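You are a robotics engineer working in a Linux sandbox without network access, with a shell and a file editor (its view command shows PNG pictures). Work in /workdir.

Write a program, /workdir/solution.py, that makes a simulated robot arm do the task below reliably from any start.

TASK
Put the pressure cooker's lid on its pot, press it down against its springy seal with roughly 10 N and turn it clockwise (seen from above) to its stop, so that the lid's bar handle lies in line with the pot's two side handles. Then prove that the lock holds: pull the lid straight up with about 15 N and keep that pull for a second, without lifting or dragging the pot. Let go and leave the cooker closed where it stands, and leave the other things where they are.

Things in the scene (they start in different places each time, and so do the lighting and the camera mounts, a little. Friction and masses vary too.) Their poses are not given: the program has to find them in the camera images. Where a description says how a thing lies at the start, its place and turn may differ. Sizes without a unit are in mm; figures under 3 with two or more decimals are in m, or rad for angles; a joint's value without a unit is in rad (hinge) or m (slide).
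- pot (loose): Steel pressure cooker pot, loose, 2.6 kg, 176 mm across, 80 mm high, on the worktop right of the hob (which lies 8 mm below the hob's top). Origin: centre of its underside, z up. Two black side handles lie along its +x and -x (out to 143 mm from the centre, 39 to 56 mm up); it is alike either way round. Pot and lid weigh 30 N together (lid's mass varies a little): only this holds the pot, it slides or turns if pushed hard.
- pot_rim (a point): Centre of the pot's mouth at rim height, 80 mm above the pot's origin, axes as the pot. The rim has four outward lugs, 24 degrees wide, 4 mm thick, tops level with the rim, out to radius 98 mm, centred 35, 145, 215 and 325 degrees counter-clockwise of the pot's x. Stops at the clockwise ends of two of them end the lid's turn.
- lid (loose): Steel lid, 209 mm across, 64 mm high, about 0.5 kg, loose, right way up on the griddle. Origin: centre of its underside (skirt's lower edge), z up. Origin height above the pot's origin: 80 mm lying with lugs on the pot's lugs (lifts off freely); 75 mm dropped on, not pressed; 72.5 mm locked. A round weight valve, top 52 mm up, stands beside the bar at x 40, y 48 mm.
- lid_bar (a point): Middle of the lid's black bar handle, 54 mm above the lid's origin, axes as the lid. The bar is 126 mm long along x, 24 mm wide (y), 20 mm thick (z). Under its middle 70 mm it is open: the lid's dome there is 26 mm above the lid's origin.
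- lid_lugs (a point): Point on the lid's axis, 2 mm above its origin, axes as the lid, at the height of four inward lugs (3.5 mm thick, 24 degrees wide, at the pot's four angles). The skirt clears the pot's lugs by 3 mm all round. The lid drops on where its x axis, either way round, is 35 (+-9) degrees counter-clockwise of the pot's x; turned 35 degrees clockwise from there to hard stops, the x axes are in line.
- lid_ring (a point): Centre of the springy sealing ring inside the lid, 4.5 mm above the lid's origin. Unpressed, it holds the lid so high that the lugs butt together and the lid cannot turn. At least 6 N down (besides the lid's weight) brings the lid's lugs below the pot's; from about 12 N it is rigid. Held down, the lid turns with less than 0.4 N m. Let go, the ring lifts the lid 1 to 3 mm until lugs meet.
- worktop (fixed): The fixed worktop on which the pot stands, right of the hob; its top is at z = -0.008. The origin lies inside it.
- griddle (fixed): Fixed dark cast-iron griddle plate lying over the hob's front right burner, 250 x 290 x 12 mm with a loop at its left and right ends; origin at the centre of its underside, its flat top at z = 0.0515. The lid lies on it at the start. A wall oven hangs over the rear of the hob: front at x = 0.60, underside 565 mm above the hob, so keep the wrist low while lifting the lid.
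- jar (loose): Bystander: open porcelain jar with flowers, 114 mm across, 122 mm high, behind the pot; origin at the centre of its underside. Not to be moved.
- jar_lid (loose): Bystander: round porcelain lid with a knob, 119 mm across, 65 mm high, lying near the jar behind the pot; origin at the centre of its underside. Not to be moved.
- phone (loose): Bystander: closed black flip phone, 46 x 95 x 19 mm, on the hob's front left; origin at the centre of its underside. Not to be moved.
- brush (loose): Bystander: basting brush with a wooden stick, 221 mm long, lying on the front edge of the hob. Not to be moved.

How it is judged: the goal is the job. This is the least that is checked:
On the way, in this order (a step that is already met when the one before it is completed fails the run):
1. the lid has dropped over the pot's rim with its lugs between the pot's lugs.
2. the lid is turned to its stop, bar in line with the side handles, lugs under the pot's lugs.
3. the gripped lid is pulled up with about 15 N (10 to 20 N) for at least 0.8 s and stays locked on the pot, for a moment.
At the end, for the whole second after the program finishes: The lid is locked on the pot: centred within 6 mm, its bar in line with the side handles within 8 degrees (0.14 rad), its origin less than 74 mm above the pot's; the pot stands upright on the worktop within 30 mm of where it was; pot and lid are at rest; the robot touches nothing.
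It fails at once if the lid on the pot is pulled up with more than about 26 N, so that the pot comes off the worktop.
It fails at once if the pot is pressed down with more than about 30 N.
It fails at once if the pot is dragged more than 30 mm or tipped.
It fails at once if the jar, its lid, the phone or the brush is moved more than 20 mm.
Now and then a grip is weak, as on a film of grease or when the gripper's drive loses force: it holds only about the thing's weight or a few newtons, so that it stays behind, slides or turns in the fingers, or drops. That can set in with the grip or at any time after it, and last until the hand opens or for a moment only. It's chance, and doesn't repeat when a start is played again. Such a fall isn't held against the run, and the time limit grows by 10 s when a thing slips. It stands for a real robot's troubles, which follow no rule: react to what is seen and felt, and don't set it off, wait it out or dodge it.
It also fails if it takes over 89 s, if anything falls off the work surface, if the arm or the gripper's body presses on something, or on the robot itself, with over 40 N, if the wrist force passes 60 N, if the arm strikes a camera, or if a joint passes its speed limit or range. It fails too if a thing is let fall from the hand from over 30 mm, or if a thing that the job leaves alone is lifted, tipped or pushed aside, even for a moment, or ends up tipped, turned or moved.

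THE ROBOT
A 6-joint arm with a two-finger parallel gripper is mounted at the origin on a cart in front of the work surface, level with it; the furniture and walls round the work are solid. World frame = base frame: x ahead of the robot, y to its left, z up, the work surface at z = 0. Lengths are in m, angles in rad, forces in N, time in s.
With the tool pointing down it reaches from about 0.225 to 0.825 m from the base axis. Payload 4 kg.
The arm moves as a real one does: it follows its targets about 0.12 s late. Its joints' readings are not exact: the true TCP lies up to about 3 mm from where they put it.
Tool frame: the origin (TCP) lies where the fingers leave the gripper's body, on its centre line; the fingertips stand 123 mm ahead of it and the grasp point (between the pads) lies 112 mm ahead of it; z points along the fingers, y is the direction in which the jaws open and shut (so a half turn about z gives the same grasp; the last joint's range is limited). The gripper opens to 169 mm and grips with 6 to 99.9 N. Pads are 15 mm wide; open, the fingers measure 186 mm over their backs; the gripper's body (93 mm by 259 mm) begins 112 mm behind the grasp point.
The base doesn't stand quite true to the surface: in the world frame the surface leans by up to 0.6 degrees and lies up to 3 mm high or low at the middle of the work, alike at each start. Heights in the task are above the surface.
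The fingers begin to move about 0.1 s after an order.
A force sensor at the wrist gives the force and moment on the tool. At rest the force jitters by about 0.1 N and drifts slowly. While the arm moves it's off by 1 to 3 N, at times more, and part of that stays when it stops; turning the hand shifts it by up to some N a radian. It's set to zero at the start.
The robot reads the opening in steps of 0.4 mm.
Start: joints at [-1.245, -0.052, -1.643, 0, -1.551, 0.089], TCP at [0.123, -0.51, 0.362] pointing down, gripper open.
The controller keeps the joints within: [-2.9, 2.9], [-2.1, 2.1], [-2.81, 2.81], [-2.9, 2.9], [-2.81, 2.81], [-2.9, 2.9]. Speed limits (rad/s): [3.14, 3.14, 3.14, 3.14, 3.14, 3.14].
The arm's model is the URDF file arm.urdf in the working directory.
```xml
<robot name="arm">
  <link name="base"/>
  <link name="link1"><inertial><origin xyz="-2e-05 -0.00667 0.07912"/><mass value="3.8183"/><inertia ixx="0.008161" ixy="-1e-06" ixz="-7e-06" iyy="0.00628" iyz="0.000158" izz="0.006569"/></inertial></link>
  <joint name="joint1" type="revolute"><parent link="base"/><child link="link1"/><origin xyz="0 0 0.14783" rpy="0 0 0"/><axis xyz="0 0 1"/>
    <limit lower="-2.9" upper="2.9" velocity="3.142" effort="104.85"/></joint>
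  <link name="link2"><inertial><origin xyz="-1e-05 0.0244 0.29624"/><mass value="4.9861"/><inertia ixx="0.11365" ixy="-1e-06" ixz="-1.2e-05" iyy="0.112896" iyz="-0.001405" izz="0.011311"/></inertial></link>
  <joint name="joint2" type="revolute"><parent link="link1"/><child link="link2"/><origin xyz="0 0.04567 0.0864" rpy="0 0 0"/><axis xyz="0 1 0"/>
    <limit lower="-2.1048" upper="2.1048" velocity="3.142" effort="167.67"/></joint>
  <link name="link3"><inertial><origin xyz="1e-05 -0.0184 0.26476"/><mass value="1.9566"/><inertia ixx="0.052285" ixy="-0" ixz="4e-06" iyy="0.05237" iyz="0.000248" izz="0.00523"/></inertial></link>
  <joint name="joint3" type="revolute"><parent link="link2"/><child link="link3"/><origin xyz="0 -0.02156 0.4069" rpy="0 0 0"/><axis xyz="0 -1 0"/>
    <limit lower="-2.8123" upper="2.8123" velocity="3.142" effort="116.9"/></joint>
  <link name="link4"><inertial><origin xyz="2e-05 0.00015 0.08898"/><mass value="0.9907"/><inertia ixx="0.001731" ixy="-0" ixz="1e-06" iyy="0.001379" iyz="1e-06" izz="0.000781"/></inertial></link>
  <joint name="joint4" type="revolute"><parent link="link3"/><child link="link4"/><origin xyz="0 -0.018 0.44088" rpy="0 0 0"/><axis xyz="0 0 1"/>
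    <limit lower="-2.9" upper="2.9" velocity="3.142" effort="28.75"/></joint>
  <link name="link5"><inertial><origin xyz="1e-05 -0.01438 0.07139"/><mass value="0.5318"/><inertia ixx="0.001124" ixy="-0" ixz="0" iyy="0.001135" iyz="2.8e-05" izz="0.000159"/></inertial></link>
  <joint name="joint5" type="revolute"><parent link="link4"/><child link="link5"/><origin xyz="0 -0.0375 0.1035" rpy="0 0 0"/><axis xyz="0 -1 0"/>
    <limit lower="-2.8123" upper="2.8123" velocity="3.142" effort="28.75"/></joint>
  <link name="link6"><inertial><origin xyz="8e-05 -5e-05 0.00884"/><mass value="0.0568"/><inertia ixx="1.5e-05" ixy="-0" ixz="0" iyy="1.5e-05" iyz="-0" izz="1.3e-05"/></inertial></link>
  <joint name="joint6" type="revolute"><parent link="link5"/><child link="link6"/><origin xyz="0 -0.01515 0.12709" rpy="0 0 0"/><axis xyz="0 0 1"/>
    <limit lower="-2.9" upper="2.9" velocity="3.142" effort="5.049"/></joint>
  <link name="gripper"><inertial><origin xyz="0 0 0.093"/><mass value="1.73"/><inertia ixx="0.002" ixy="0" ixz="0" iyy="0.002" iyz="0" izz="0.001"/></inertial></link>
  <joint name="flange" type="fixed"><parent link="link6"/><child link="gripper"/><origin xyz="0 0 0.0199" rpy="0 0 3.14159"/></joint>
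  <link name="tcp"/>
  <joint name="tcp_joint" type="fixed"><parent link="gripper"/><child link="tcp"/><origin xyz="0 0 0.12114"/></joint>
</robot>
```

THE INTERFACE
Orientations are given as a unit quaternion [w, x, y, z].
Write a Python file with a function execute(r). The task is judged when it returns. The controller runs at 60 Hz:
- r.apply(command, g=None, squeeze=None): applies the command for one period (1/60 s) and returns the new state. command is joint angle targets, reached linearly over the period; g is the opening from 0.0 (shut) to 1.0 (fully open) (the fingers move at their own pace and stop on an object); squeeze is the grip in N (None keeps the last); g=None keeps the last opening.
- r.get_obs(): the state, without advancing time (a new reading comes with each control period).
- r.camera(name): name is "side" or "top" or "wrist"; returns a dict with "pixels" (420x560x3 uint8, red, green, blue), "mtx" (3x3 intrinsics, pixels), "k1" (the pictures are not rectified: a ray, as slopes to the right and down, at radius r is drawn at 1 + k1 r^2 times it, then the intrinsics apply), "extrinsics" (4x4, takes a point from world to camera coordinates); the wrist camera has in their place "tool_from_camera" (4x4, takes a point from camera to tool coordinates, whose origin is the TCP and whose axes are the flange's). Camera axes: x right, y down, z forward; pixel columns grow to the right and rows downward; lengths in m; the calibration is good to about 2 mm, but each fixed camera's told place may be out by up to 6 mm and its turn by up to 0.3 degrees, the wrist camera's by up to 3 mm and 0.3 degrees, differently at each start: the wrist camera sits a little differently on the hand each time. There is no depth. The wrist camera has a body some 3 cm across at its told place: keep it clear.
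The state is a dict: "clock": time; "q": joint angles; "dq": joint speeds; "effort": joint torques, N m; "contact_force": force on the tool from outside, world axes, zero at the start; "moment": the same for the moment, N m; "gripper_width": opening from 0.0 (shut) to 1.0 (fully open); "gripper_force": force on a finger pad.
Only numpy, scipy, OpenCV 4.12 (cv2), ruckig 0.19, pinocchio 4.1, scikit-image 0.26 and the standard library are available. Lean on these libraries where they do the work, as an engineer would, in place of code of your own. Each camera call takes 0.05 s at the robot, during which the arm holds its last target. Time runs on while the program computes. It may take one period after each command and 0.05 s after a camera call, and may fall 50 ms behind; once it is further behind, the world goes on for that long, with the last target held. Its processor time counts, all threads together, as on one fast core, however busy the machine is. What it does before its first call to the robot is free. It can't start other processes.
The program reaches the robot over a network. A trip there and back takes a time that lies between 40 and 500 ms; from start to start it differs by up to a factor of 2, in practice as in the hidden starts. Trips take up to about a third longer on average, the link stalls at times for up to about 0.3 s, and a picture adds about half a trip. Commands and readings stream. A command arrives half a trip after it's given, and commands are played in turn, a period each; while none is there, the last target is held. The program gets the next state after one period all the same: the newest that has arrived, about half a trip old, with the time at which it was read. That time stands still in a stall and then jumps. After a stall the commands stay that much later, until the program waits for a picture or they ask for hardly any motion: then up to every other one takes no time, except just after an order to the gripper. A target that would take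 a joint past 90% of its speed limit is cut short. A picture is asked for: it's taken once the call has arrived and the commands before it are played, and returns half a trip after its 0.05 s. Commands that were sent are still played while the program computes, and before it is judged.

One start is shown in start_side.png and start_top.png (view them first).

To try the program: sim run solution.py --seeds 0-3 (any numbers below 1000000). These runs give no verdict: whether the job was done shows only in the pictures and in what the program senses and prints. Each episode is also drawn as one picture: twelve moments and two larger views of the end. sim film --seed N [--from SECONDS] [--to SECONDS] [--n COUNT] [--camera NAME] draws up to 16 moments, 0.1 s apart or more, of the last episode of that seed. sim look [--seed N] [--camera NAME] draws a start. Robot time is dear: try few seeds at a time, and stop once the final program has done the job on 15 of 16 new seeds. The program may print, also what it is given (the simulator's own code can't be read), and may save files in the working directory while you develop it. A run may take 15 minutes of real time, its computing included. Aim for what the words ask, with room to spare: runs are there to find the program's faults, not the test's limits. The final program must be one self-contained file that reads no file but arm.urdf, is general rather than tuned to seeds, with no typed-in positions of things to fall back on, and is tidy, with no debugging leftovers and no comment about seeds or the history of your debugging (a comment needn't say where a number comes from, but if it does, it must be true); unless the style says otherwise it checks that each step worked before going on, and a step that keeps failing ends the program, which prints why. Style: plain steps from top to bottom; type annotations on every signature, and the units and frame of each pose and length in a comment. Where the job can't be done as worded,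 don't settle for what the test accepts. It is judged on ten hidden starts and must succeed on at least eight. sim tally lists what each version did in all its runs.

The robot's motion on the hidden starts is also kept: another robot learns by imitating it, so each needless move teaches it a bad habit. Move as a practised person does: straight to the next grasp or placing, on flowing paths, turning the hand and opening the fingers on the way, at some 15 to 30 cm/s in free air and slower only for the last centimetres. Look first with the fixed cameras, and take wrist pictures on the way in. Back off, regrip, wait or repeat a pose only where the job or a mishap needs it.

View /workdir/start_side.png

View /workdir/start_top.png

```bash
cd /workdir; ls -la; cat arm.urdf | head -50; sim --help; sim run --help; sim look --help; sim film --help; nproc; python3 -V
```

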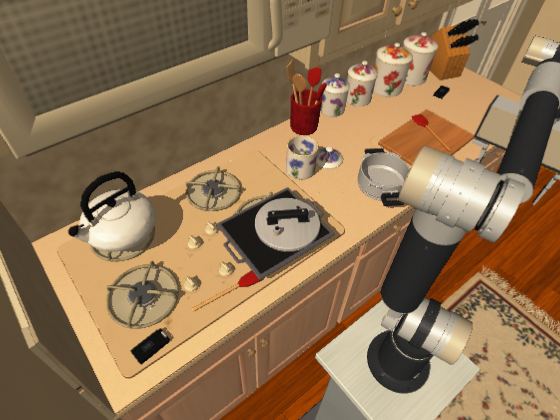

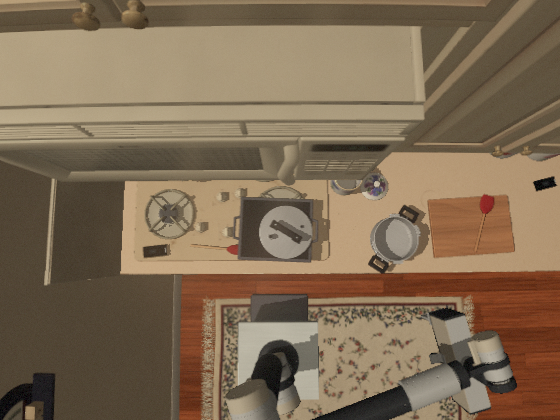

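```text
total 704
drwxr-xr-x  3 agent agent   4096 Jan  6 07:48 .
drwxr-xr-x 23 root  root    4096 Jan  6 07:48 ..
-rw-r--r--  1 agent agent   3042 Jan  1  1970 arm.urdf
drwxr-xr-x  2 agent agent   4096 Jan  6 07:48 pics
-rw-r--r--  1 agent agent 347244 Jan  1  1970 start_side.png
-rw-r--r--  1 agent agent 354353 Jan  1  1970 start_top.png
<robot name="arm">
  <link name="base"/>
  <link name="link1"><inertial><origin xyz="-2e-05 -0.00667 0.07912"/><mass value="3.8183"/><inertia ixx="0.008161" ixy="-1e-06" ixz="-7e-06" iyy="0.00628" iyz="0.000158" izz="0.006569"/></inertial></link>
  <joint name="joint1" type="revolute"><parent link="base"/><child link="link1"/><origin xyz="0 0 0.14783" rpy="0 0 0"/><axis xyz="0 0 1"/>
    <limit lower="-2.9" upper="2.9" velocity="3.142" effort="104.85"/></joint>
  <link name="link2"><inertial><origin xyz="-1e-05 0.0244 0.29624"/><mass value="4.9861"/><inertia ixx="0.11365" ixy="-1e-06" ixz="-1.2e-05" iyy="0.112896" iyz="-0.001405" izz="0.011311"/></inertial></link>
  <joint name="joint2" type="revolute"><parent link="link1"/><child link="link2"/><origin xyz="0 0.04567 0.0864" rpy="0 0 0"/><axis xyz="0 1 0"/>
    <limit lower="-2.1048" upper="2.1048" velocity="3.142" effort="167.67"/></joint>
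  <link name="link3"><inertial><origin xyz="1e-05 -0.0184 0.26476"/><mass value="1.9566"/><inertia ixx="0.052285" ixy="-0" ixz="4e-06" iyy="0.05237" iyz="0.000248" izz="0.00523"/></inertial></link>
  <joint name="joint3" type="revolute"><parent link="link2"/><child link="link3"/><origin xyz="0 -0.02156 0.4069" rpy="0 0 0"/><axis xyz="0 -1 0"/>
    <limit lower="-2.8123" upper="2.8123" velocity="3.142" effort="116.9"/></joint>
  <link name="link4"><inertial><origin xyz="2e-05 0.00015 0.08898"/><mass value="0.9907"/><inertia ixx="0.001731" ixy="-0" ixz="1e-06" iyy="0.001379" iyz="1e-06" izz="0.000781"/></inertial></link>
  <joint name="joint4" type="revolute"><parent link="link3"/><child link="link4"/><origin xyz="0 -0.018 0.44088" rpy="0 0 0"/><axis xyz="0 0 1"/>
    <limit lower="-2.9" upper="2.9" velocity="3.142" effort="28.75"/></joint>
  <link name="link5"><inertial><origin xyz="1e-05 -0.01438 0.07139"/><mass value="0.5318"/><inertia ixx="0.001124" ixy="-0" ixz="0" iyy="0.001135" iyz="2.8e-05" izz="0.000159"/></inertial></link>
  <joint name="joint5" type="revolute"><parent link="link4"/><child link="link5"/><origin xyz="0 -0.0375 0.1035" rpy="0 0 0"/><axis xyz="0 -1 0"/>
    <limit lower="-2.8123" upper="2.8123" velocity="3.142" effort="28.75"/></joint>
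  <link name="link6"><inertial><origin xyz="8e-05 -5e-05 0.00884"/><mass value="0.0568"/><inertia ixx="1.5e-05" ixy="-0" ixz="0" iyy="1.5e-05" iyz="-0" izz="1.3e-05"/></inertial></link>
  <joint name="joint6" type="revolute"><parent link="link5"/><child link="link6"/><origin xyz="0 -0.01515 0.12709" rpy="0 0 0"/><axis xyz="0 0 1"/>
    <limit lower="-2.9" upper="2.9" velocity="3.142" effort="5.049"/></joint>
  <link name="gripper"><inertial><origin xyz="0 0 0.093"/><mass value="1.73"/><inertia ixx="0.002" ixy="0" ixz="0" iyy="0.002" iyz="0" izz="0.001"/></inertial></link>
  <joint name="flange" type="fixed"><parent link="link6"/><child link="gripper"/><origin xyz="0 0 0.0199" rpy="0 0 3.14159"/></joint>
  <link name="tcp"/>
  <joint name="tcp_joint" type="fixed"><parent link="gripper"/><child link="tcp"/><origin xyz="0 0 0.12114"/></joint>
</robot>usage: sim [-h] {run,look,film,tally} ...

positional arguments:
  {run,look,film,tally}

options:
  -h, --help            show this help message and exit
usage: sim run [-h] [--seeds SEEDS] [--film] program

positional arguments:
  program

options:
  -h, --help     show this help message and exit
  --seeds SEEDS
  --film
usage: sim look [-h] [--seed SEED] [--camera CAMERA]

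options:
  -h, --help       show this help message and exit
  --seed SEED
  --camera CAMERA
usage: sim film [-h] [--seed SEED] [--from START] [--to STOP] [--n N]
                [--camera CAMERA]

options:
  -h, --help       show this help message and exit
  --seed SEED
  --from START
  --to STOP
  --n N
  --camera CAMERA
4
Python 3.13.15
```

```bash
cd /workdir; mkdir -p data; cat > cap.py <<'E'
import numpy as np, pickle, time, os
def execute(r):
    o=r.get_obs(); print(o)
    d={'obs':o}
    for n in ('top','side','wrist'):
        d[n]=r.camera(n); print(n,{k:v for k,v in d[n].items() if k!='pixels'}, r.get_obs()['clock'])
    k=len(os.listdir('data'))
    pickle.dump(d,open(f'data/cap_{time.time():.3f}.pkl','wb'))
E
sim run cap.py --seeds 0-3; ls data pics
```

```text
seed 0: ran (1.92 s)
  peaks (forces smoothed over 0.04 s; joint_speed as a share of its limit): {'wrist_N': 0.07, 'joint_speed': 0.0}
  printed:
    {'clock': 0.0, 'q': array([-1.24517028, -0.05004105, -1.64528388,  0.00353849, -1.54982407,
            0.08871084]), 'dq': array([ 1.36162683e-03,  9.84500074e-05, -2.24167699e-03, -9.46477329e-04,
           -8.91536422e-04,  3.13287270e-04]), 'effort': array([  1.76189838, -20.29414775,  22.15422614,  -1.38256272,
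            -0.03620114,   0.10958625]), 'contact_force': array([0., 0., 0.]), 'moment': array([-5.26619889e-05, -7.40971008e-04,  4.48221069e-04]), 'gripper_force': 0.0, 'gripper_width': 1.0001182872013248}
    top {'mtx': array([[354.34025925,   0.        , 280.88414315],
           [  0.        , 354.34025925, 213.5376634 ],
           [  0.        ,   0.        ,   1.        ]]), 'k1': -0.047566569797851704, 'extrinsics': array([[ 2.64902971e-03, -9.99996491e-01, -1.14772624e-07,
            -5.34210258e-03],
           [-9.92273594e-01, -2.62855722e-03, -1.24041141e-01,
             5.94610474e-01],
           [ 1.24040705e-01,  3.28702553e-04, -9.92277076e-01,
             1.35465167e+00],
           [ 0.00000000e+00,  0.00000000e+00,  0.00000000e+00,
             1.00000000e+00]])} 0.1583
    side {'mtx': array([[407.88582123,   0.        , 272.5761686 ],
           [  0.        , 407.88582123, 206.76529328],
           [  0.        ,   0.        ,   1.        ]]), 'k1': -0.006235205942866788, 'extrinsics': array([[-0.66514824, -0.7466508 , -0.00950809,  0.35572218],
           [-0.55790664,  0.50538958, -0.65827164,  0.3752201 ],
           [ 0.49630433, -0.4325436 , -0.75272043,  1.07465592],
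           [ 0.        ,  0.        ,  0.        ,  1.        ]])} 0.3583
    wrist {'mtx': array([[320.32843466,   0.        , 275.63603595],
           [  0.        , 320.32843466, 205.46634606],
           [  0.        ,   0.        ,   1.        ]]), 'k1': 0.0033820594794177327, 'tool_from_camera': array([[ 0.00142954, -0.97277667, -0.23174017,  0.0792634 ],
           [ 0.99999826,  0.00111219,  0.00150006, -0.02134556],
           [-0.00120148, -0.23174191,  0.97277656, -0.10073874],
           [ 0.        ,  0.        ,  0.        ,  1.        ]])} 0.5667
seed 1: ran (1.87 s)
  peaks (forces smoothed over 0.04 s; joint_speed as a share of its limit): {'wrist_N': 0.07, 'joint_speed': 0.0}
  printed:
    {'clock': 0.0, 'q': array([-1.24514847, -0.05002106, -1.6453143 ,  0.00351677, -1.54981791,
            0.08876854]), 'dq': array([ 0.00018373,  0.00092878, -0.00199045, -0.00030846,  0.00238618,
            0.00179952]), 'effort': array([ 1.77045526e+00, -2.03458911e+01,  2.21737559e+01, -1.37670273e+00,
            7.40280573e-03,  1.30548262e-01]), 'contact_force': array([0., 0., 0.]), 'moment': array([0.00858828, 0.00572519, 0.00323616]), 'gripper_force': 0.0, 'gripper_width': 1.0001182872013248}
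    top {'mtx': array([[354.34025925,   0.        , 280.88414315],
           [  0.        , 354.34025925, 213.5376634 ],
           [  0.        ,   0.        ,   1.        ]]), 'k1': -0.047566569797851704, 'extrinsics': array([[-0.01920078, -0.99981277,  0.00239923, -0.01019684],
           [-0.99475375,  0.01886235, -0.10054447,  0.56193574],
           [ 0.10048039, -0.00431717, -0.99492967,  1.36383413],
           [ 0.        ,  0.        ,  0.        ,  1.        ]])} 0.15
    side {'mtx': array([[407.88582123,   0.        , 272.5761686 ],
           [  0.        , 407.88582123, 206.76529328],
           [  0.        ,   0.        ,   1.        ]]), 'k1': -0.006235205942866788, 'extrinsics': array([[-0.6796315 , -0.73354879, -0.00268285,  0.35585643],
           [-0.55990824,  0.52110981, -0.64416406,  0.37382572],
           [ 0.47392382, -0.43629204, -0.76488265,  1.09907408],
           [ 0.        ,  0.        ,  0.        ,  1.        ]])} 0.3417
    wrist {'mtx': array([[320.32843466,   0.        , 275.63603595],
           [  0.        , 320.32843466, 205.46634606],
           [  0.        ,   0.        ,   1.        ]]), 'k1': 0.0033820594794177327, 'tool_from_camera': array([[ 0.00142954, -0.97277667, -0.23174017,  0.07926358],
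           [ 0.99999826,  0.00111219,  0.00150006, -0.02134676],
           [-0.00120148, -0.23174191,  0.97277656, -0.10073524],
           [ 0.        ,  0.        ,  0.        ,  1.        ]])} 0.525
seed 2: ran (1.87 s)
  peaks (forces smoothed over 0.04 s; joint_speed as a share of its limit): {'wrist_N': 0.07, 'joint_speed': 0.0}
  printed:
    {'clock': 0.0, 'q': array([-1.24511911, -0.05002031, -1.64530027,  0.00353645, -1.54984164,
            0.08878604]), 'dq': array([-2.86806937e-05, -1.34691656e-04,  5.47262634e-04,  3.77001958e-04,
            1.56083615e-03, -9.39183007e-04]), 'effort': array([  1.76204014, -20.38067363,  22.15268409,  -1.38334936,
            -0.03262067,   0.0653787 ]), 'contact_force': array([0., 0., 0.]), 'moment': array([-0.00013184,  0.00124769,  0.00094087]), 'gripper_force': 0.0, 'gripper_width': 1.0001182872013248}
    top {'mtx': array([[354.34025925,   0.        , 280.88414315],
           [  0.        , 354.34025925, 213.5376634 ],
           [  0.        ,   0.        ,   1.        ]]), 'k1': -0.047566569797851704, 'extrinsics': array([[-2.92810137e-02, -9.99537173e-01, -8.24996009e-03,
             1.37537429e-03],
           [-9.92267869e-01,  3.00619751e-02, -1.20419078e-01,
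             5.79370765e-01],
           [ 1.20611355e-01,  4.66017764e-03, -9.92688866e-01,
             1.38269310e+00],
           [ 0.00000000e+00,  0.00000000e+00,  0.00000000e+00,
             1.00000000e+00]])} 0.15
    side {'mtx': array([[407.88582123,   0.        , 272.5761686 ],
           [  0.        , 407.88582123, 206.76529328],
           [  0.        ,   0.        ,   1.        ]]), 'k1': -0.006235205942866788, 'extrinsics': array([[-0.6514586 , -0.75848248, -0.01749332,  0.38684111],
           [-0.56966181,  0.50424958, -0.64901293,  0.38980837],
           [ 0.50108594, -0.41283977, -0.76057623,  1.07512965],
           [ 0.        ,  0.        ,  0.        ,  1.        ]])} 0.3333
    wrist {'mtx': array([[320.32843466,   0.        , 275.63603595],
           [  0.        , 320.32843466, 205.46634606],
           [  0.        ,   0.        ,   1.        ]]), 'k1': 0.0033820594794177327, 'tool_from_camera': array([[ 0.00142954, -0.97277667, -0.23174017,  0.0792673 ],
           [ 0.99999826,  0.00111219,  0.00150006, -0.02134787],
           [-0.00120148, -0.23174191,  0.97277656, -0.10073143],
           [ 0.        ,  0.        ,  0.        ,  1.        ]])} 0.525
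seed 3: ran (2.02 s)
  peaks (forces smoothed over 0.04 s; joint_speed as a share of its limit): {'wrist_N': 0.07, 'joint_speed': 0.0}
  printed:
    {'clock': 0.0, 'q': array([-1.24514026, -0.05002423, -1.64532206,  0.00353397, -1.54978855,
            0.08875705]), 'dq': array([-0.00030919,  0.00147958, -0.00034951,  0.00071607,  0.00019224,
           -0.00053918]), 'effort': array([ 1.72901407e+00, -2.04391117e+01,  2.21437944e+01, -1.33907998e+00,
           -1.40002809e-02,  8.81438473e-02]), 'contact_force': array([0., 0., 0.]), 'moment': array([-0.00676107,  0.00105897,  0.00515414]), 'gripper_force': 0.0, 'gripper_width': 1.0001182872013248}
    top {'mtx': array([[354.34025925,   0.        , 280.88414315],
           [  0.        , 354.34025925, 213.5376634 ],
           [  0.        ,   0.        ,   1.        ]]), 'k1': -0.047566569797851704, 'extrinsics': array([[-0.01246618, -0.99990628, -0.00565979, -0.00948781],
           [-0.99411365,  0.01300279, -0.1075592 ,  0.57577905],
           [ 0.10762271,  0.00428563, -0.99418257,  1.38337732],
           [ 0.        ,  0.        ,  0.        ,  1.        ]])} 0.1833
    side {'mtx': array([[407.88582123,   0.        , 272.5761686 ],
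           [  0.        , 407.88582123, 206.76529328],
           [  0.        ,   0.        ,   1.        ]]), 'k1': -0.006235205942866788, 'extrinsics': array([[-0.61228295, -0.79030981,  0.02280354,  0.34717992],
           [-0.610433  ,  0.45420225, -0.64890051,  0.39907113],
           [ 0.50247501, -0.41123075, -0.76053148,  1.08244952],
           [ 0.        ,  0.        ,  0.        ,  1.        ]])} 0.425
    wrist {'mtx': array([[320.32843466,   0.        , 275.63603595],
           [  0.        , 320.32843466, 205.46634606],
           [  0.        ,   0.        ,   1.        ]]), 'k1': 0.0033820594794177327, 'tool_from_camera': array([[ 0.00142954, -0.97277667, -0.23174017,  0.07926509],
           [ 0.99999826,  0.00111219,  0.00150006, -0.02134619],
           [-0.00120148, -0.23174191,  0.97277656, -0.1007366 ],
           [ 0.        ,  0.        ,  0.        ,  1.        ]])} 0.6583
4 run
data:
cap_1799221918.769.pkl
cap_1799221918.770.pkl
cap_1799221918.788.pkl
cap_1799221918.800.pkl

pics:
```

```bash
cd /workdir; cat > v.py <<'E'
import pickle,glob,cv2,numpy as np
rows=[]
for f in sorted(glob.glob('data/cap*.pkl')):
    d=pickle.load(open(f,'rb'))
    t=cv2.resize(d['top']['pixels'][160:290,220:460],None,fx=3.5,fy=3.5,interpolation=cv2.INTER_CUBIC)
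    s=cv2.resize(d['side']['pixels'][130:260,210:450],None,fx=3.5,fy=3.5,interpolation=cv2.INTER_CUBIC)
    rows.append(np.hstack([t,s]))
cv2.imwrite('pics/a.png',np.vstack(rows)[:,:,::-1])
cv2.imwrite('pics/b.png',d['wrist']['pixels'][:,:,::-1])
E
python3 v.py; for s in 4 5 6 7; do sim look --seed $s --camera top; done; ls . pics
```

View /workdir/pics/a.png

View /workdir/pics/b.png

```text
picture: /workdir/pics/look_1.png
picture: /workdir/pics/look_2.png
picture: /workdir/pics/look_3.png
picture: /workdir/pics/look_4.png
.:
arm.urdf
cap.py
data
pics
start_side.png
start_top.png
v.py

pics:
a.png
b.png
look_1.png
look_2.png
look_3.png
look_4.png
```

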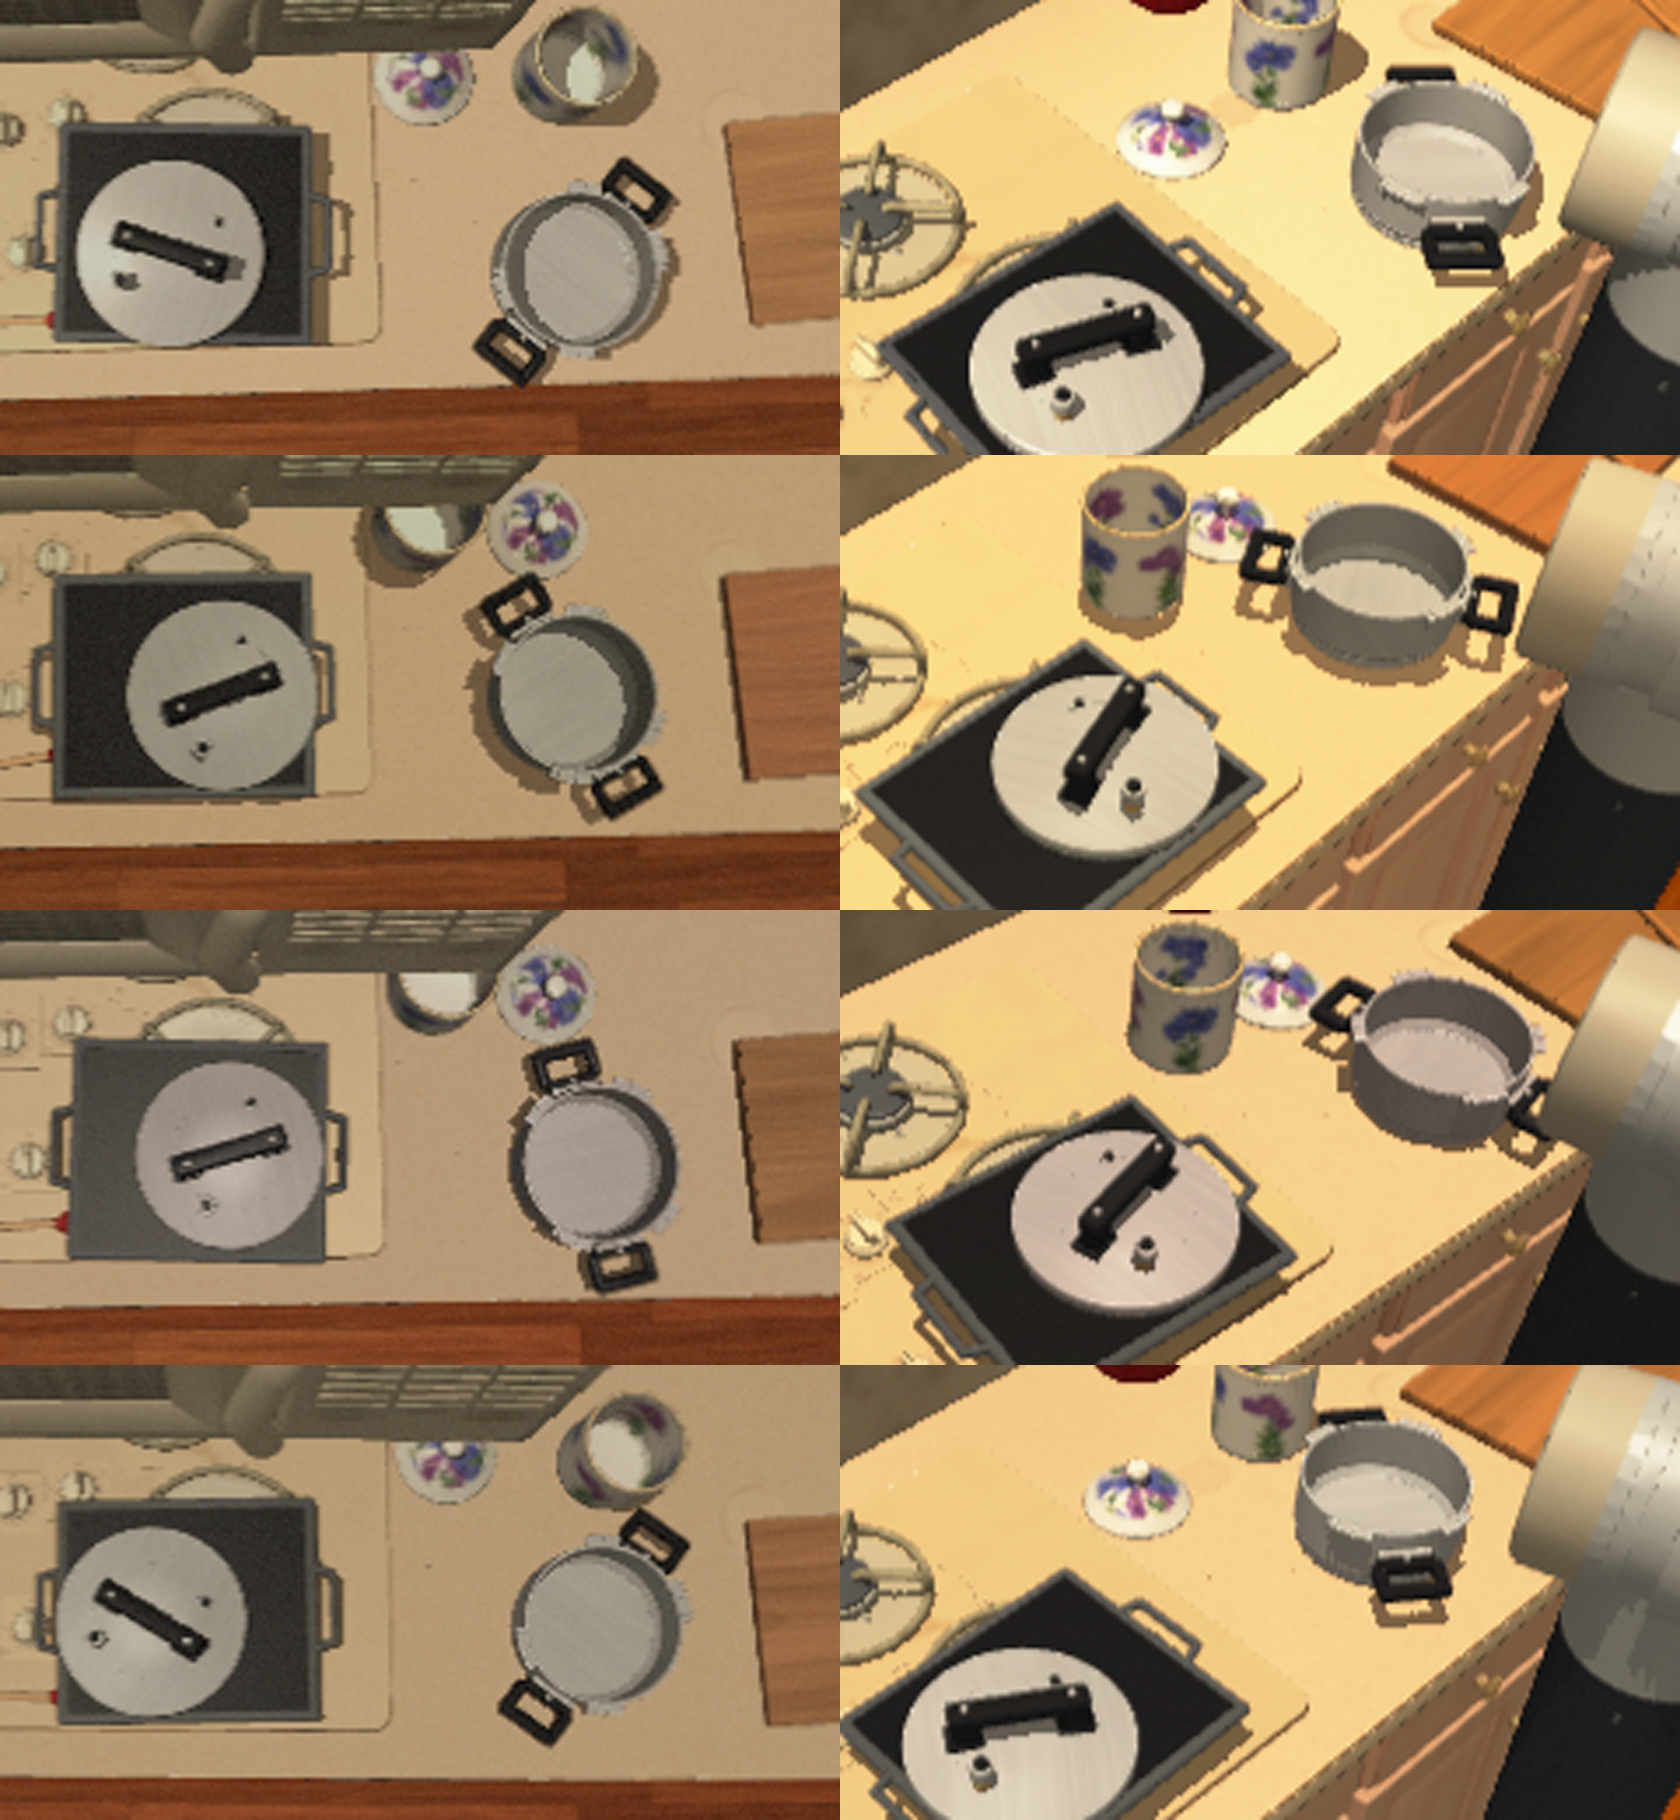

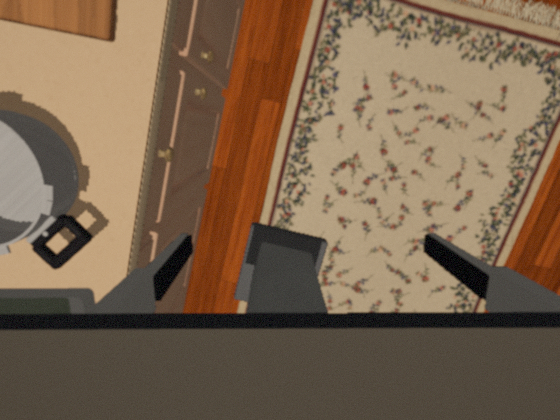

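```bash
cd /workdir; cat > v.py <<'E'
import pickle,glob,cv2,numpy as np
def proj(c,P):
    E=c['extrinsics'];p=P@E[:3,:3].T+E[:3,3];s=p[...,:2]/p[...,2:]
    s=s*(1+c['k1']*(s**2).sum(-1,keepdims=True));return s*c['mtx'][0,0]+c['mtx'][:2,2]
rows=[]
for f in sorted(glob.glob('data/cap*.pkl')):
    d=pickle.load(open(f,'rb'));row=[]
    for n,z in(('top',.06),('side',.06)):
        Y,X=np.meshgrid(np.arange(.2,-.7,-.001),np.arange(.7,.2,-.001))
        uv=proj(d[n],np.dstack([X,Y,X*0+z])).astype('f4')
        im=cv2.remap(d[n]['pixels'],uv[...,0],uv[...,1],cv2.INTER_CUBIC)
        im[::100]=255;im[:,::100]=255
        row.append(im)
    rows.append(np.hstack(row))
cv2.imwrite('pics/a.png',np.vstack(rows)[:,:,::-1])
L=[cv2.imread(f'pics/look_{i}.png') for i in range(1,5)];print(L[0].shape)
cv2.imwrite('pics/b.png',np.vstack([np.hstack(L[:2]),np.hstack(L[2:])]))
E
python3 v.py
```

View /workdir/pics/a.png

View /workdir/pics/b.png

```text
(420, 560, 3)
```

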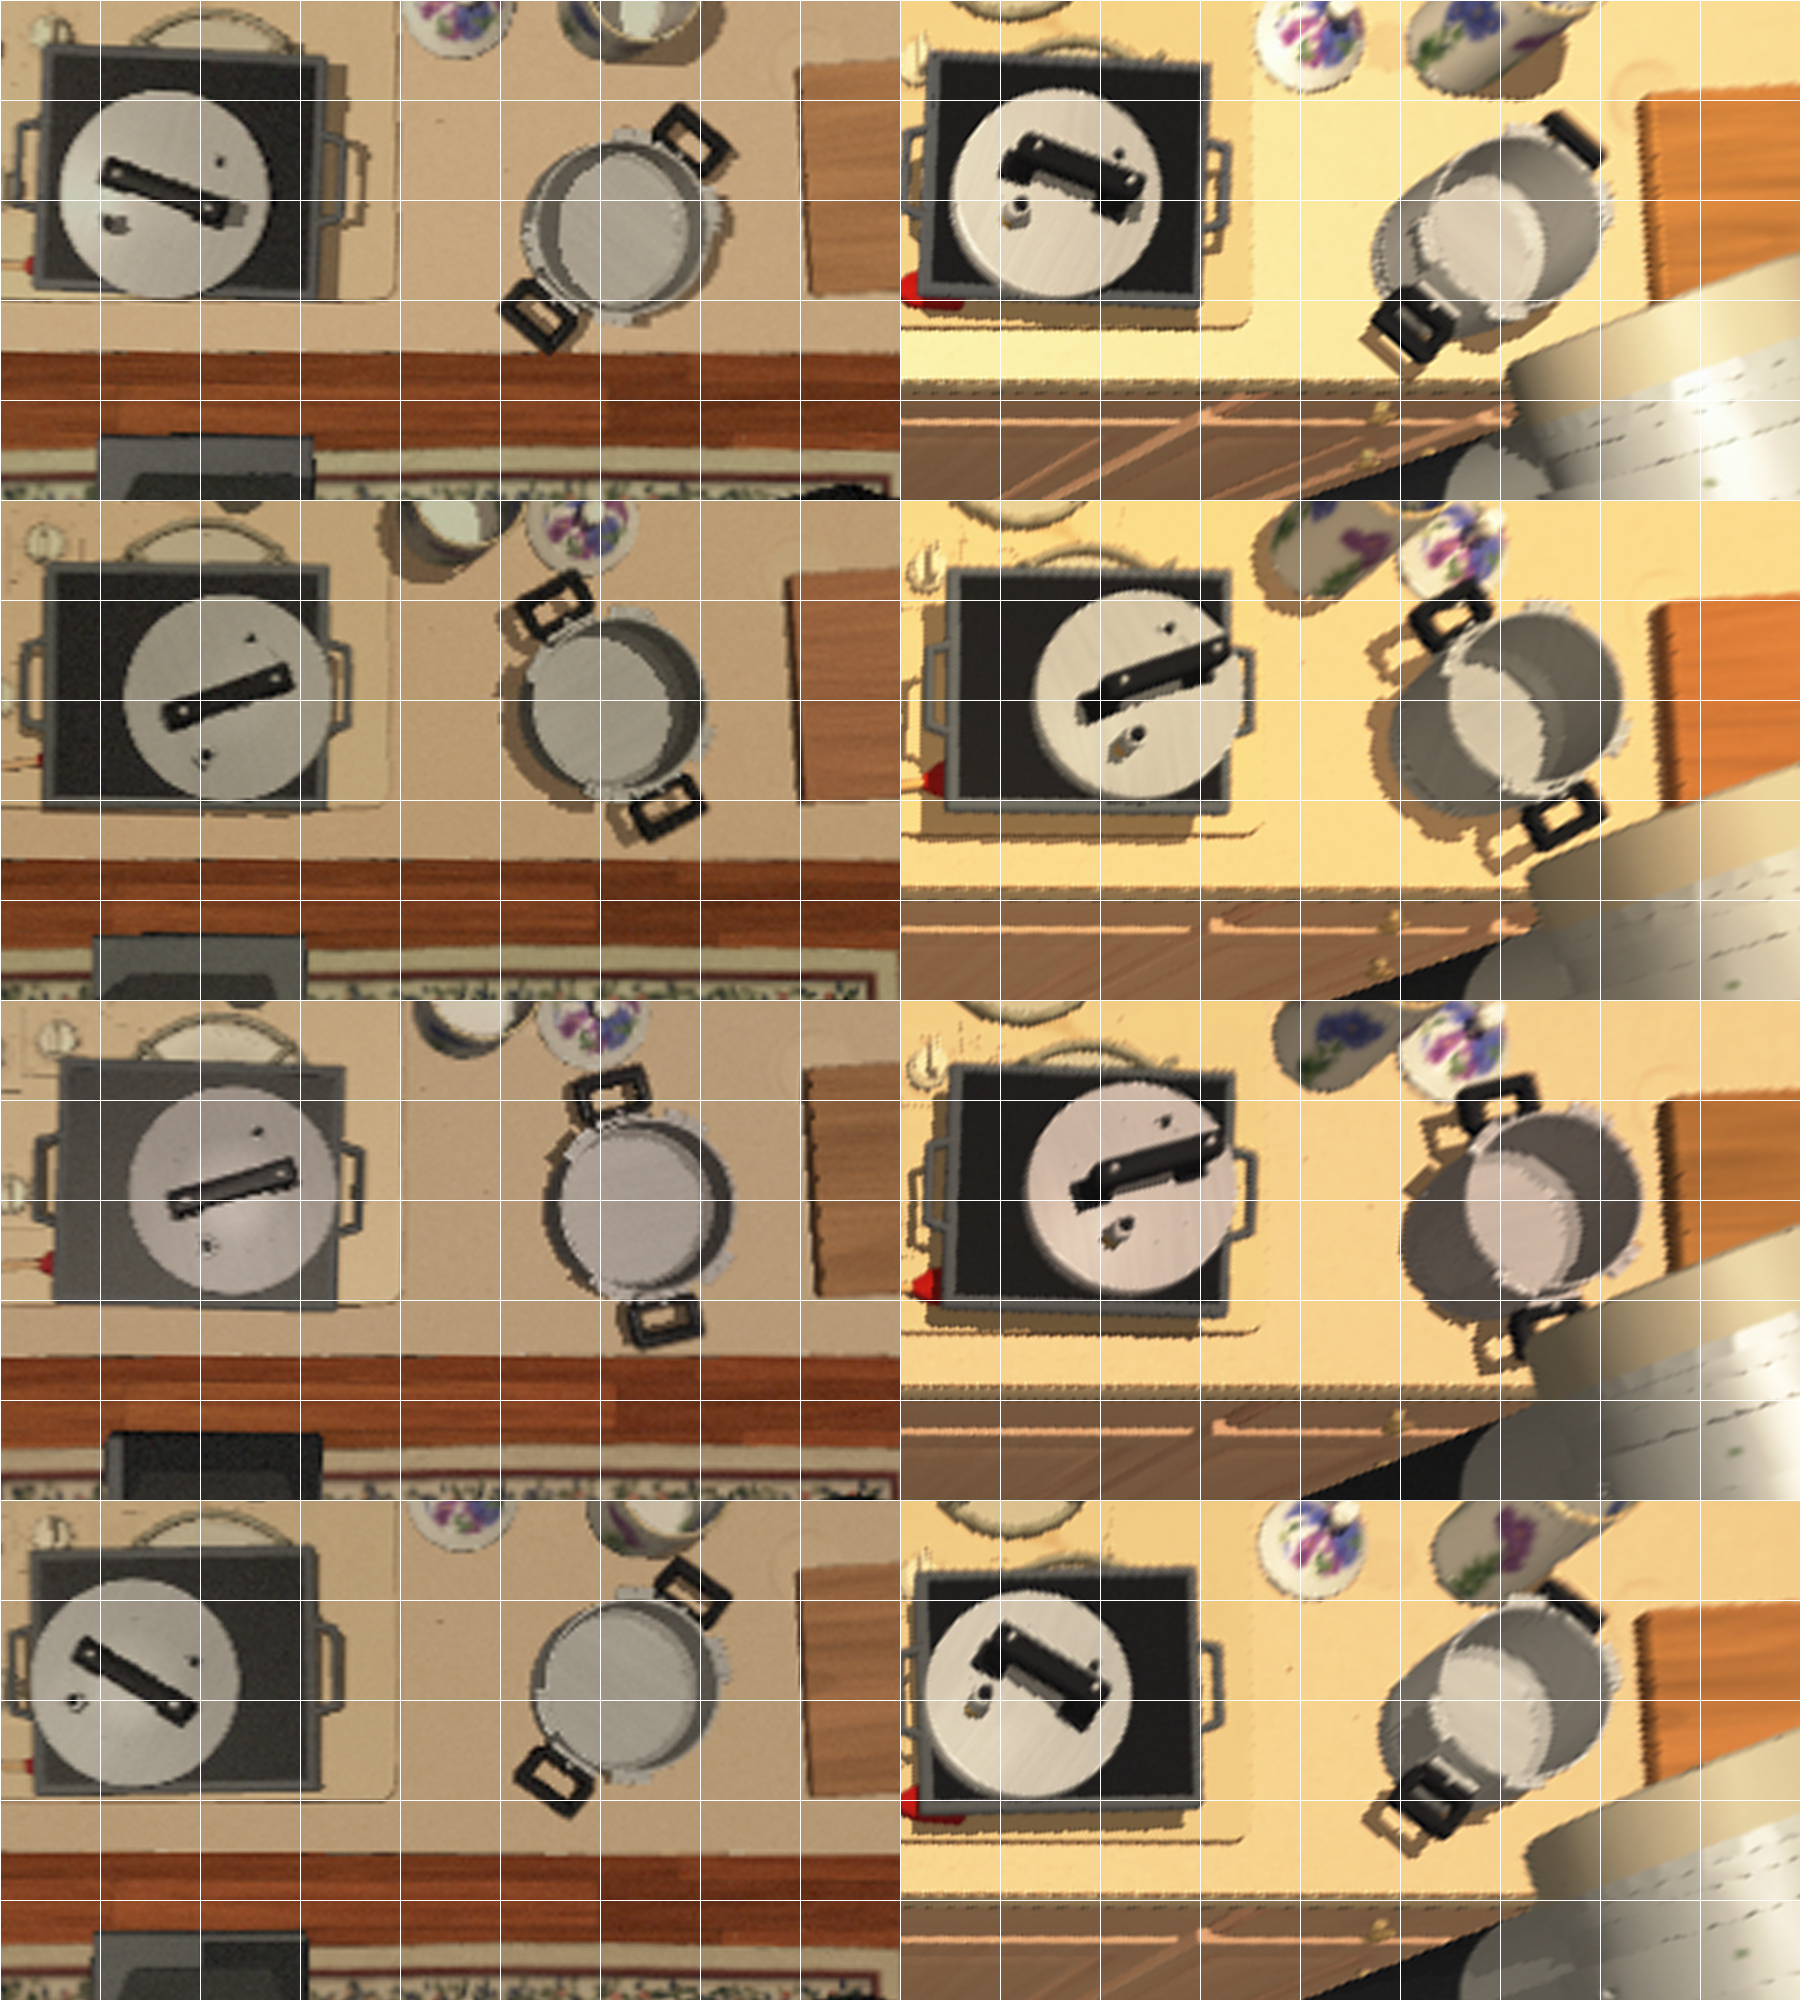

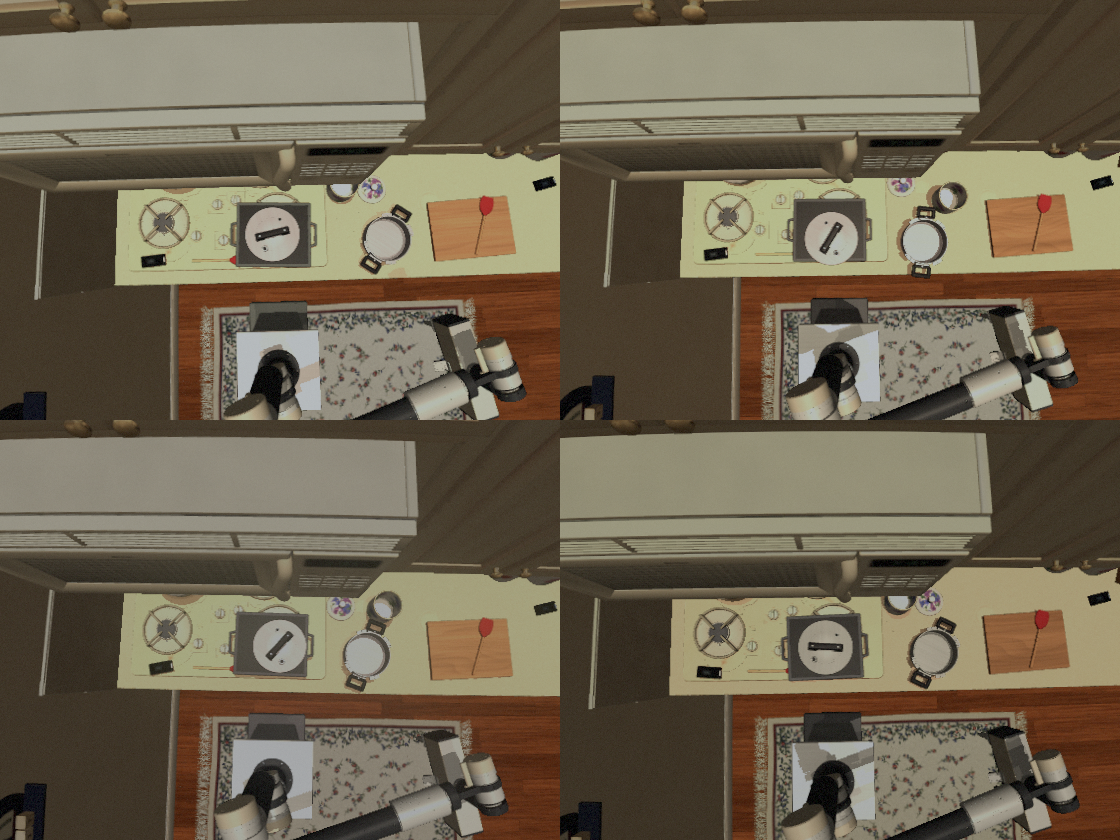

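```bash
cd /workdir; cat > base.py <<'E'
import numpy as np, cv2, pinocchio as pin
from scipy.spatial.transform import Rotation as Rot
def proj(c,P):
    E=c['extrinsics'];p=P@E[:3,:3].T+E[:3,3];s=p[...,:2]/p[...,2:]
    s=s*(1+c['k1']*(s**2).sum(-1,keepdims=True));return s*c['mtx'][0,0]+c['mtx'][:2,2]
def lid_t(x,y):
    bar=(abs(x)<.06)&(abs(y)<.010); disc=(np.hypot(x,y)<.095)&~((abs(x)<.07)&(abs(y)<.02))
    return bar,disc
def pot_t(x,y):
    x=abs(x);y=abs(y)
    h=(x>.103)&(x<.142)&(y<.036)&~((x<.128)&(y<.022))
    b=(np.hypot(x,y)<.05)|((x>.10)&(x<.16)&(y<.056)&~((x<.147)&(y<.042)))
    return h,b
def coarse(c,t,z):
    s=.004
    xs=np.arange(.2,.8,s);ys=np.arange(-.8,.5,s)
    X,Y=np.meshgrid(xs,ys,indexing='ij')
    uv=proj(c,np.dstack([X,Y,X*0+z])).astype('f4')
    g=np.log(cv2.remap(c['pixels'].max(2),uv[...,0],uv[...,1],cv2.INTER_LINEAR).astype('f4')+10)
    k=np.arange(-41,42)*s;u,v=np.meshgrid(k,k,indexing='ij');best=[]
    for a in np.radians(np.arange(-90,90,6)):
        d,b=t(u*np.cos(a)+v*np.sin(a),-u*np.sin(a)+v*np.cos(a))
        d=(d/d.sum()).astype('f4');b=(b/b.sum()).astype('f4')
        m=cv2.filter2D(g,-1,(d+b)/2);var=cv2.filter2D(g*g,-1,(d+b)/2)-m*m
        best.append(cv2.filter2D(g,-1,(b-d)/2)/np.sqrt(var+.02))
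    S=np.array(best);a,i,j=np.unravel_index(S.argmax(),S.shape)
    M=S.max(0);M[np.hypot(X-xs[i],Y-ys[j])<.05]=0
    return np.array([xs[i],ys[j],np.radians(-90+6*a)]),S.max(),M.max()
model=pin.buildModelFromUrdf('arm.urdf');data=model.createData();fid=model.getFrameId('tcp')
def fk(q):
    pin.framesForwardKinematics(model,data,q);return data.oMf[fid].homogeneous.copy()
def tcp(p):
    T=np.eye(4);T[:3,:3]=Rot.from_euler('z',p[3]).as_matrix()@np.diag([1,-1,-1.]);T[:3,3]=p[:3]+np.array([0,0,.112]);return T
def ik(T,q):
    for _ in range(20):
        C=fk(q);e=np.r_[T[:3,3]-C[:3,3],pin.log3(T[:3,:3]@C[:3,:3].T)]
        if abs(e).max()<1e-7:break
        q=q+np.linalg.solve(pin.computeFrameJacobian(model,data,q,fid,pin.LOCAL_WORLD_ALIGNED),e)
    return q
if __name__=='__main__':
    import pickle,glob,time
    for f in sorted(glob.glob('data/cap*.pkl')):
        d=pickle.load(open(f,'rb'));t=time.time()
        print(coarse(d['top'],lid_t,.11),coarse(d['top'],pot_t,.045),time.time()-t)
    print(fk(d['obs']['q']))
E
python3 base.py
cat > ex1.py <<'E'
import pickle,time
exec(open('base.py').read().split("if __name__")[0])
def execute(r):
    log=[];pics=[]
    o=r.get_obs();S={'q':o['q'].copy()}
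    top=r.camera('top');pics.append(('top',top,o))
    lid=coarse(top,lid_t,.11)[0];pot=coarse(top,pot_t,.045)[0];print(lid,pot)
    T=fk(o['q']);S['p']=np.r_[T[:3,3]-[0,0,.112],np.arctan2(T[1,0],T[0,0])]
    def step(p,g=None,sq=None):
        S['p']=p;S['q']=ik(tcp(p),S['q']);o=r.apply(S['q'],g,sq);log.append((p,S['q'],o));return o
    def move(p,T,g=None,sq=None):
        a=S['p'];p=np.array(p);n=int(T*60)
        for i in range(1,n+1):
            s=i/n;s=s**3*(10-15*s+6*s*s);o=step(a+(p-a)*s,g,sq)
        return o
    def pic():
        move(S['p'],.4);c=r.camera('wrist');pics.append(('wrist',c,r.get_obs()))
    ly=lid[2]-np.pi*(lid[2]>0);py=pot[2]+np.radians(35)-np.pi
    move([pot[0],pot[1],.17,py],2.5);pic()
    move([lid[0]-.01,lid[1],.16,ly],2.5,.4);pic()
    move([lid[0],lid[1],.106,ly],1);move(S['p'],.3);move(S['p'],1.2,0,60);pic()
    move([lid[0],lid[1],.15,ly],1);move(S['p'],.5)
    move([pot[0],pot[1]+.11,.15,py],2);pic()
    move([pot[0],pot[1]+.0,.15,py],1);pic()
    pickle.dump(dict(log=log,pics=pics,lid=lid,pot=pot),open(f'data/ex1_{lid[1]:.3f}.pkl','wb'))
E
sim run ex1.py --seeds 0-1; ls data pics
```

```text
(array([ 0.2       , -0.62      , -1.57079633]), np.float32(0.9440276), np.float32(0.9199468)) (array([ 0.472     , -0.42      , -0.73303829]), np.float32(0.8933648), np.float32(0.7641877)) 0.38703489303588867
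(array([ 0.5       , -0.024     , -1.25663706]), np.float32(0.9367362), np.float32(0.8575466)) (array([ 0.496     , -0.416     ,  0.52359878]), np.float32(0.83442664), np.float32(0.7378492)) 0.3748033046722412
(array([ 0.508     , -0.028     , -1.25663706]), np.float32(0.8924861), np.float32(0.78351754)) (array([ 0.492     , -0.44      ,  0.20943951]), np.float32(0.88478196), np.float32(0.74661607)) 0.3689231872558594
(array([0.516     , 0.064     , 1.04719755]), np.float32(0.9277161), np.float32(0.8686823)) (array([ 0.516     , -0.428     , -0.62831853]), np.float32(0.89871776), np.float32(0.75667596)) 0.3670084476470947
[[ 0.23463382 -0.97208125  0.00224043  0.12409041]
 [-0.9720765  -0.23462248  0.00442325 -0.51003322]
 [-0.0037741  -0.00321571 -0.99998771  0.35900083]
 [ 0.          0.          0.          1.        ]]
seed 0: ran (16.97 s, 0.41 s of it while the program computed)
  peaks (forces smoothed over 0.04 s; joint_speed as a share of its limit): {'wrist_N': 6.04, 'joint_speed': 0.58}
  printed:
    [0.516      0.064      1.04719755] [ 0.516      -0.428      -0.62831853]
seed 1: ran (16.87 s, 0.42 s of it while the program computed)
  peaks (forces smoothed over 0.04 s; joint_speed as a share of its limit): {'wrist_N': 6.24, 'joint_speed': 0.31}
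  printed:
    [ 0.5        -0.024      -1.25663706] [ 0.496      -0.416       0.52359878]
seed 0 drawn, picture: /workdir/pics/film_6_0.png
seed 1 drawn, picture: /workdir/pics/film_6_1.png
2 run
data:
cap_1799221918.769.pkl
cap_1799221918.770.pkl
cap_1799221918.788.pkl
cap_1799221918.800.pkl
ex1_-0.024.pkl
ex1_0.064.pkl

pics:
a.png
b.png
film_6_0.png
film_6_1.png
look_1.png
look_2.png
look_3.png
look_4.png
```

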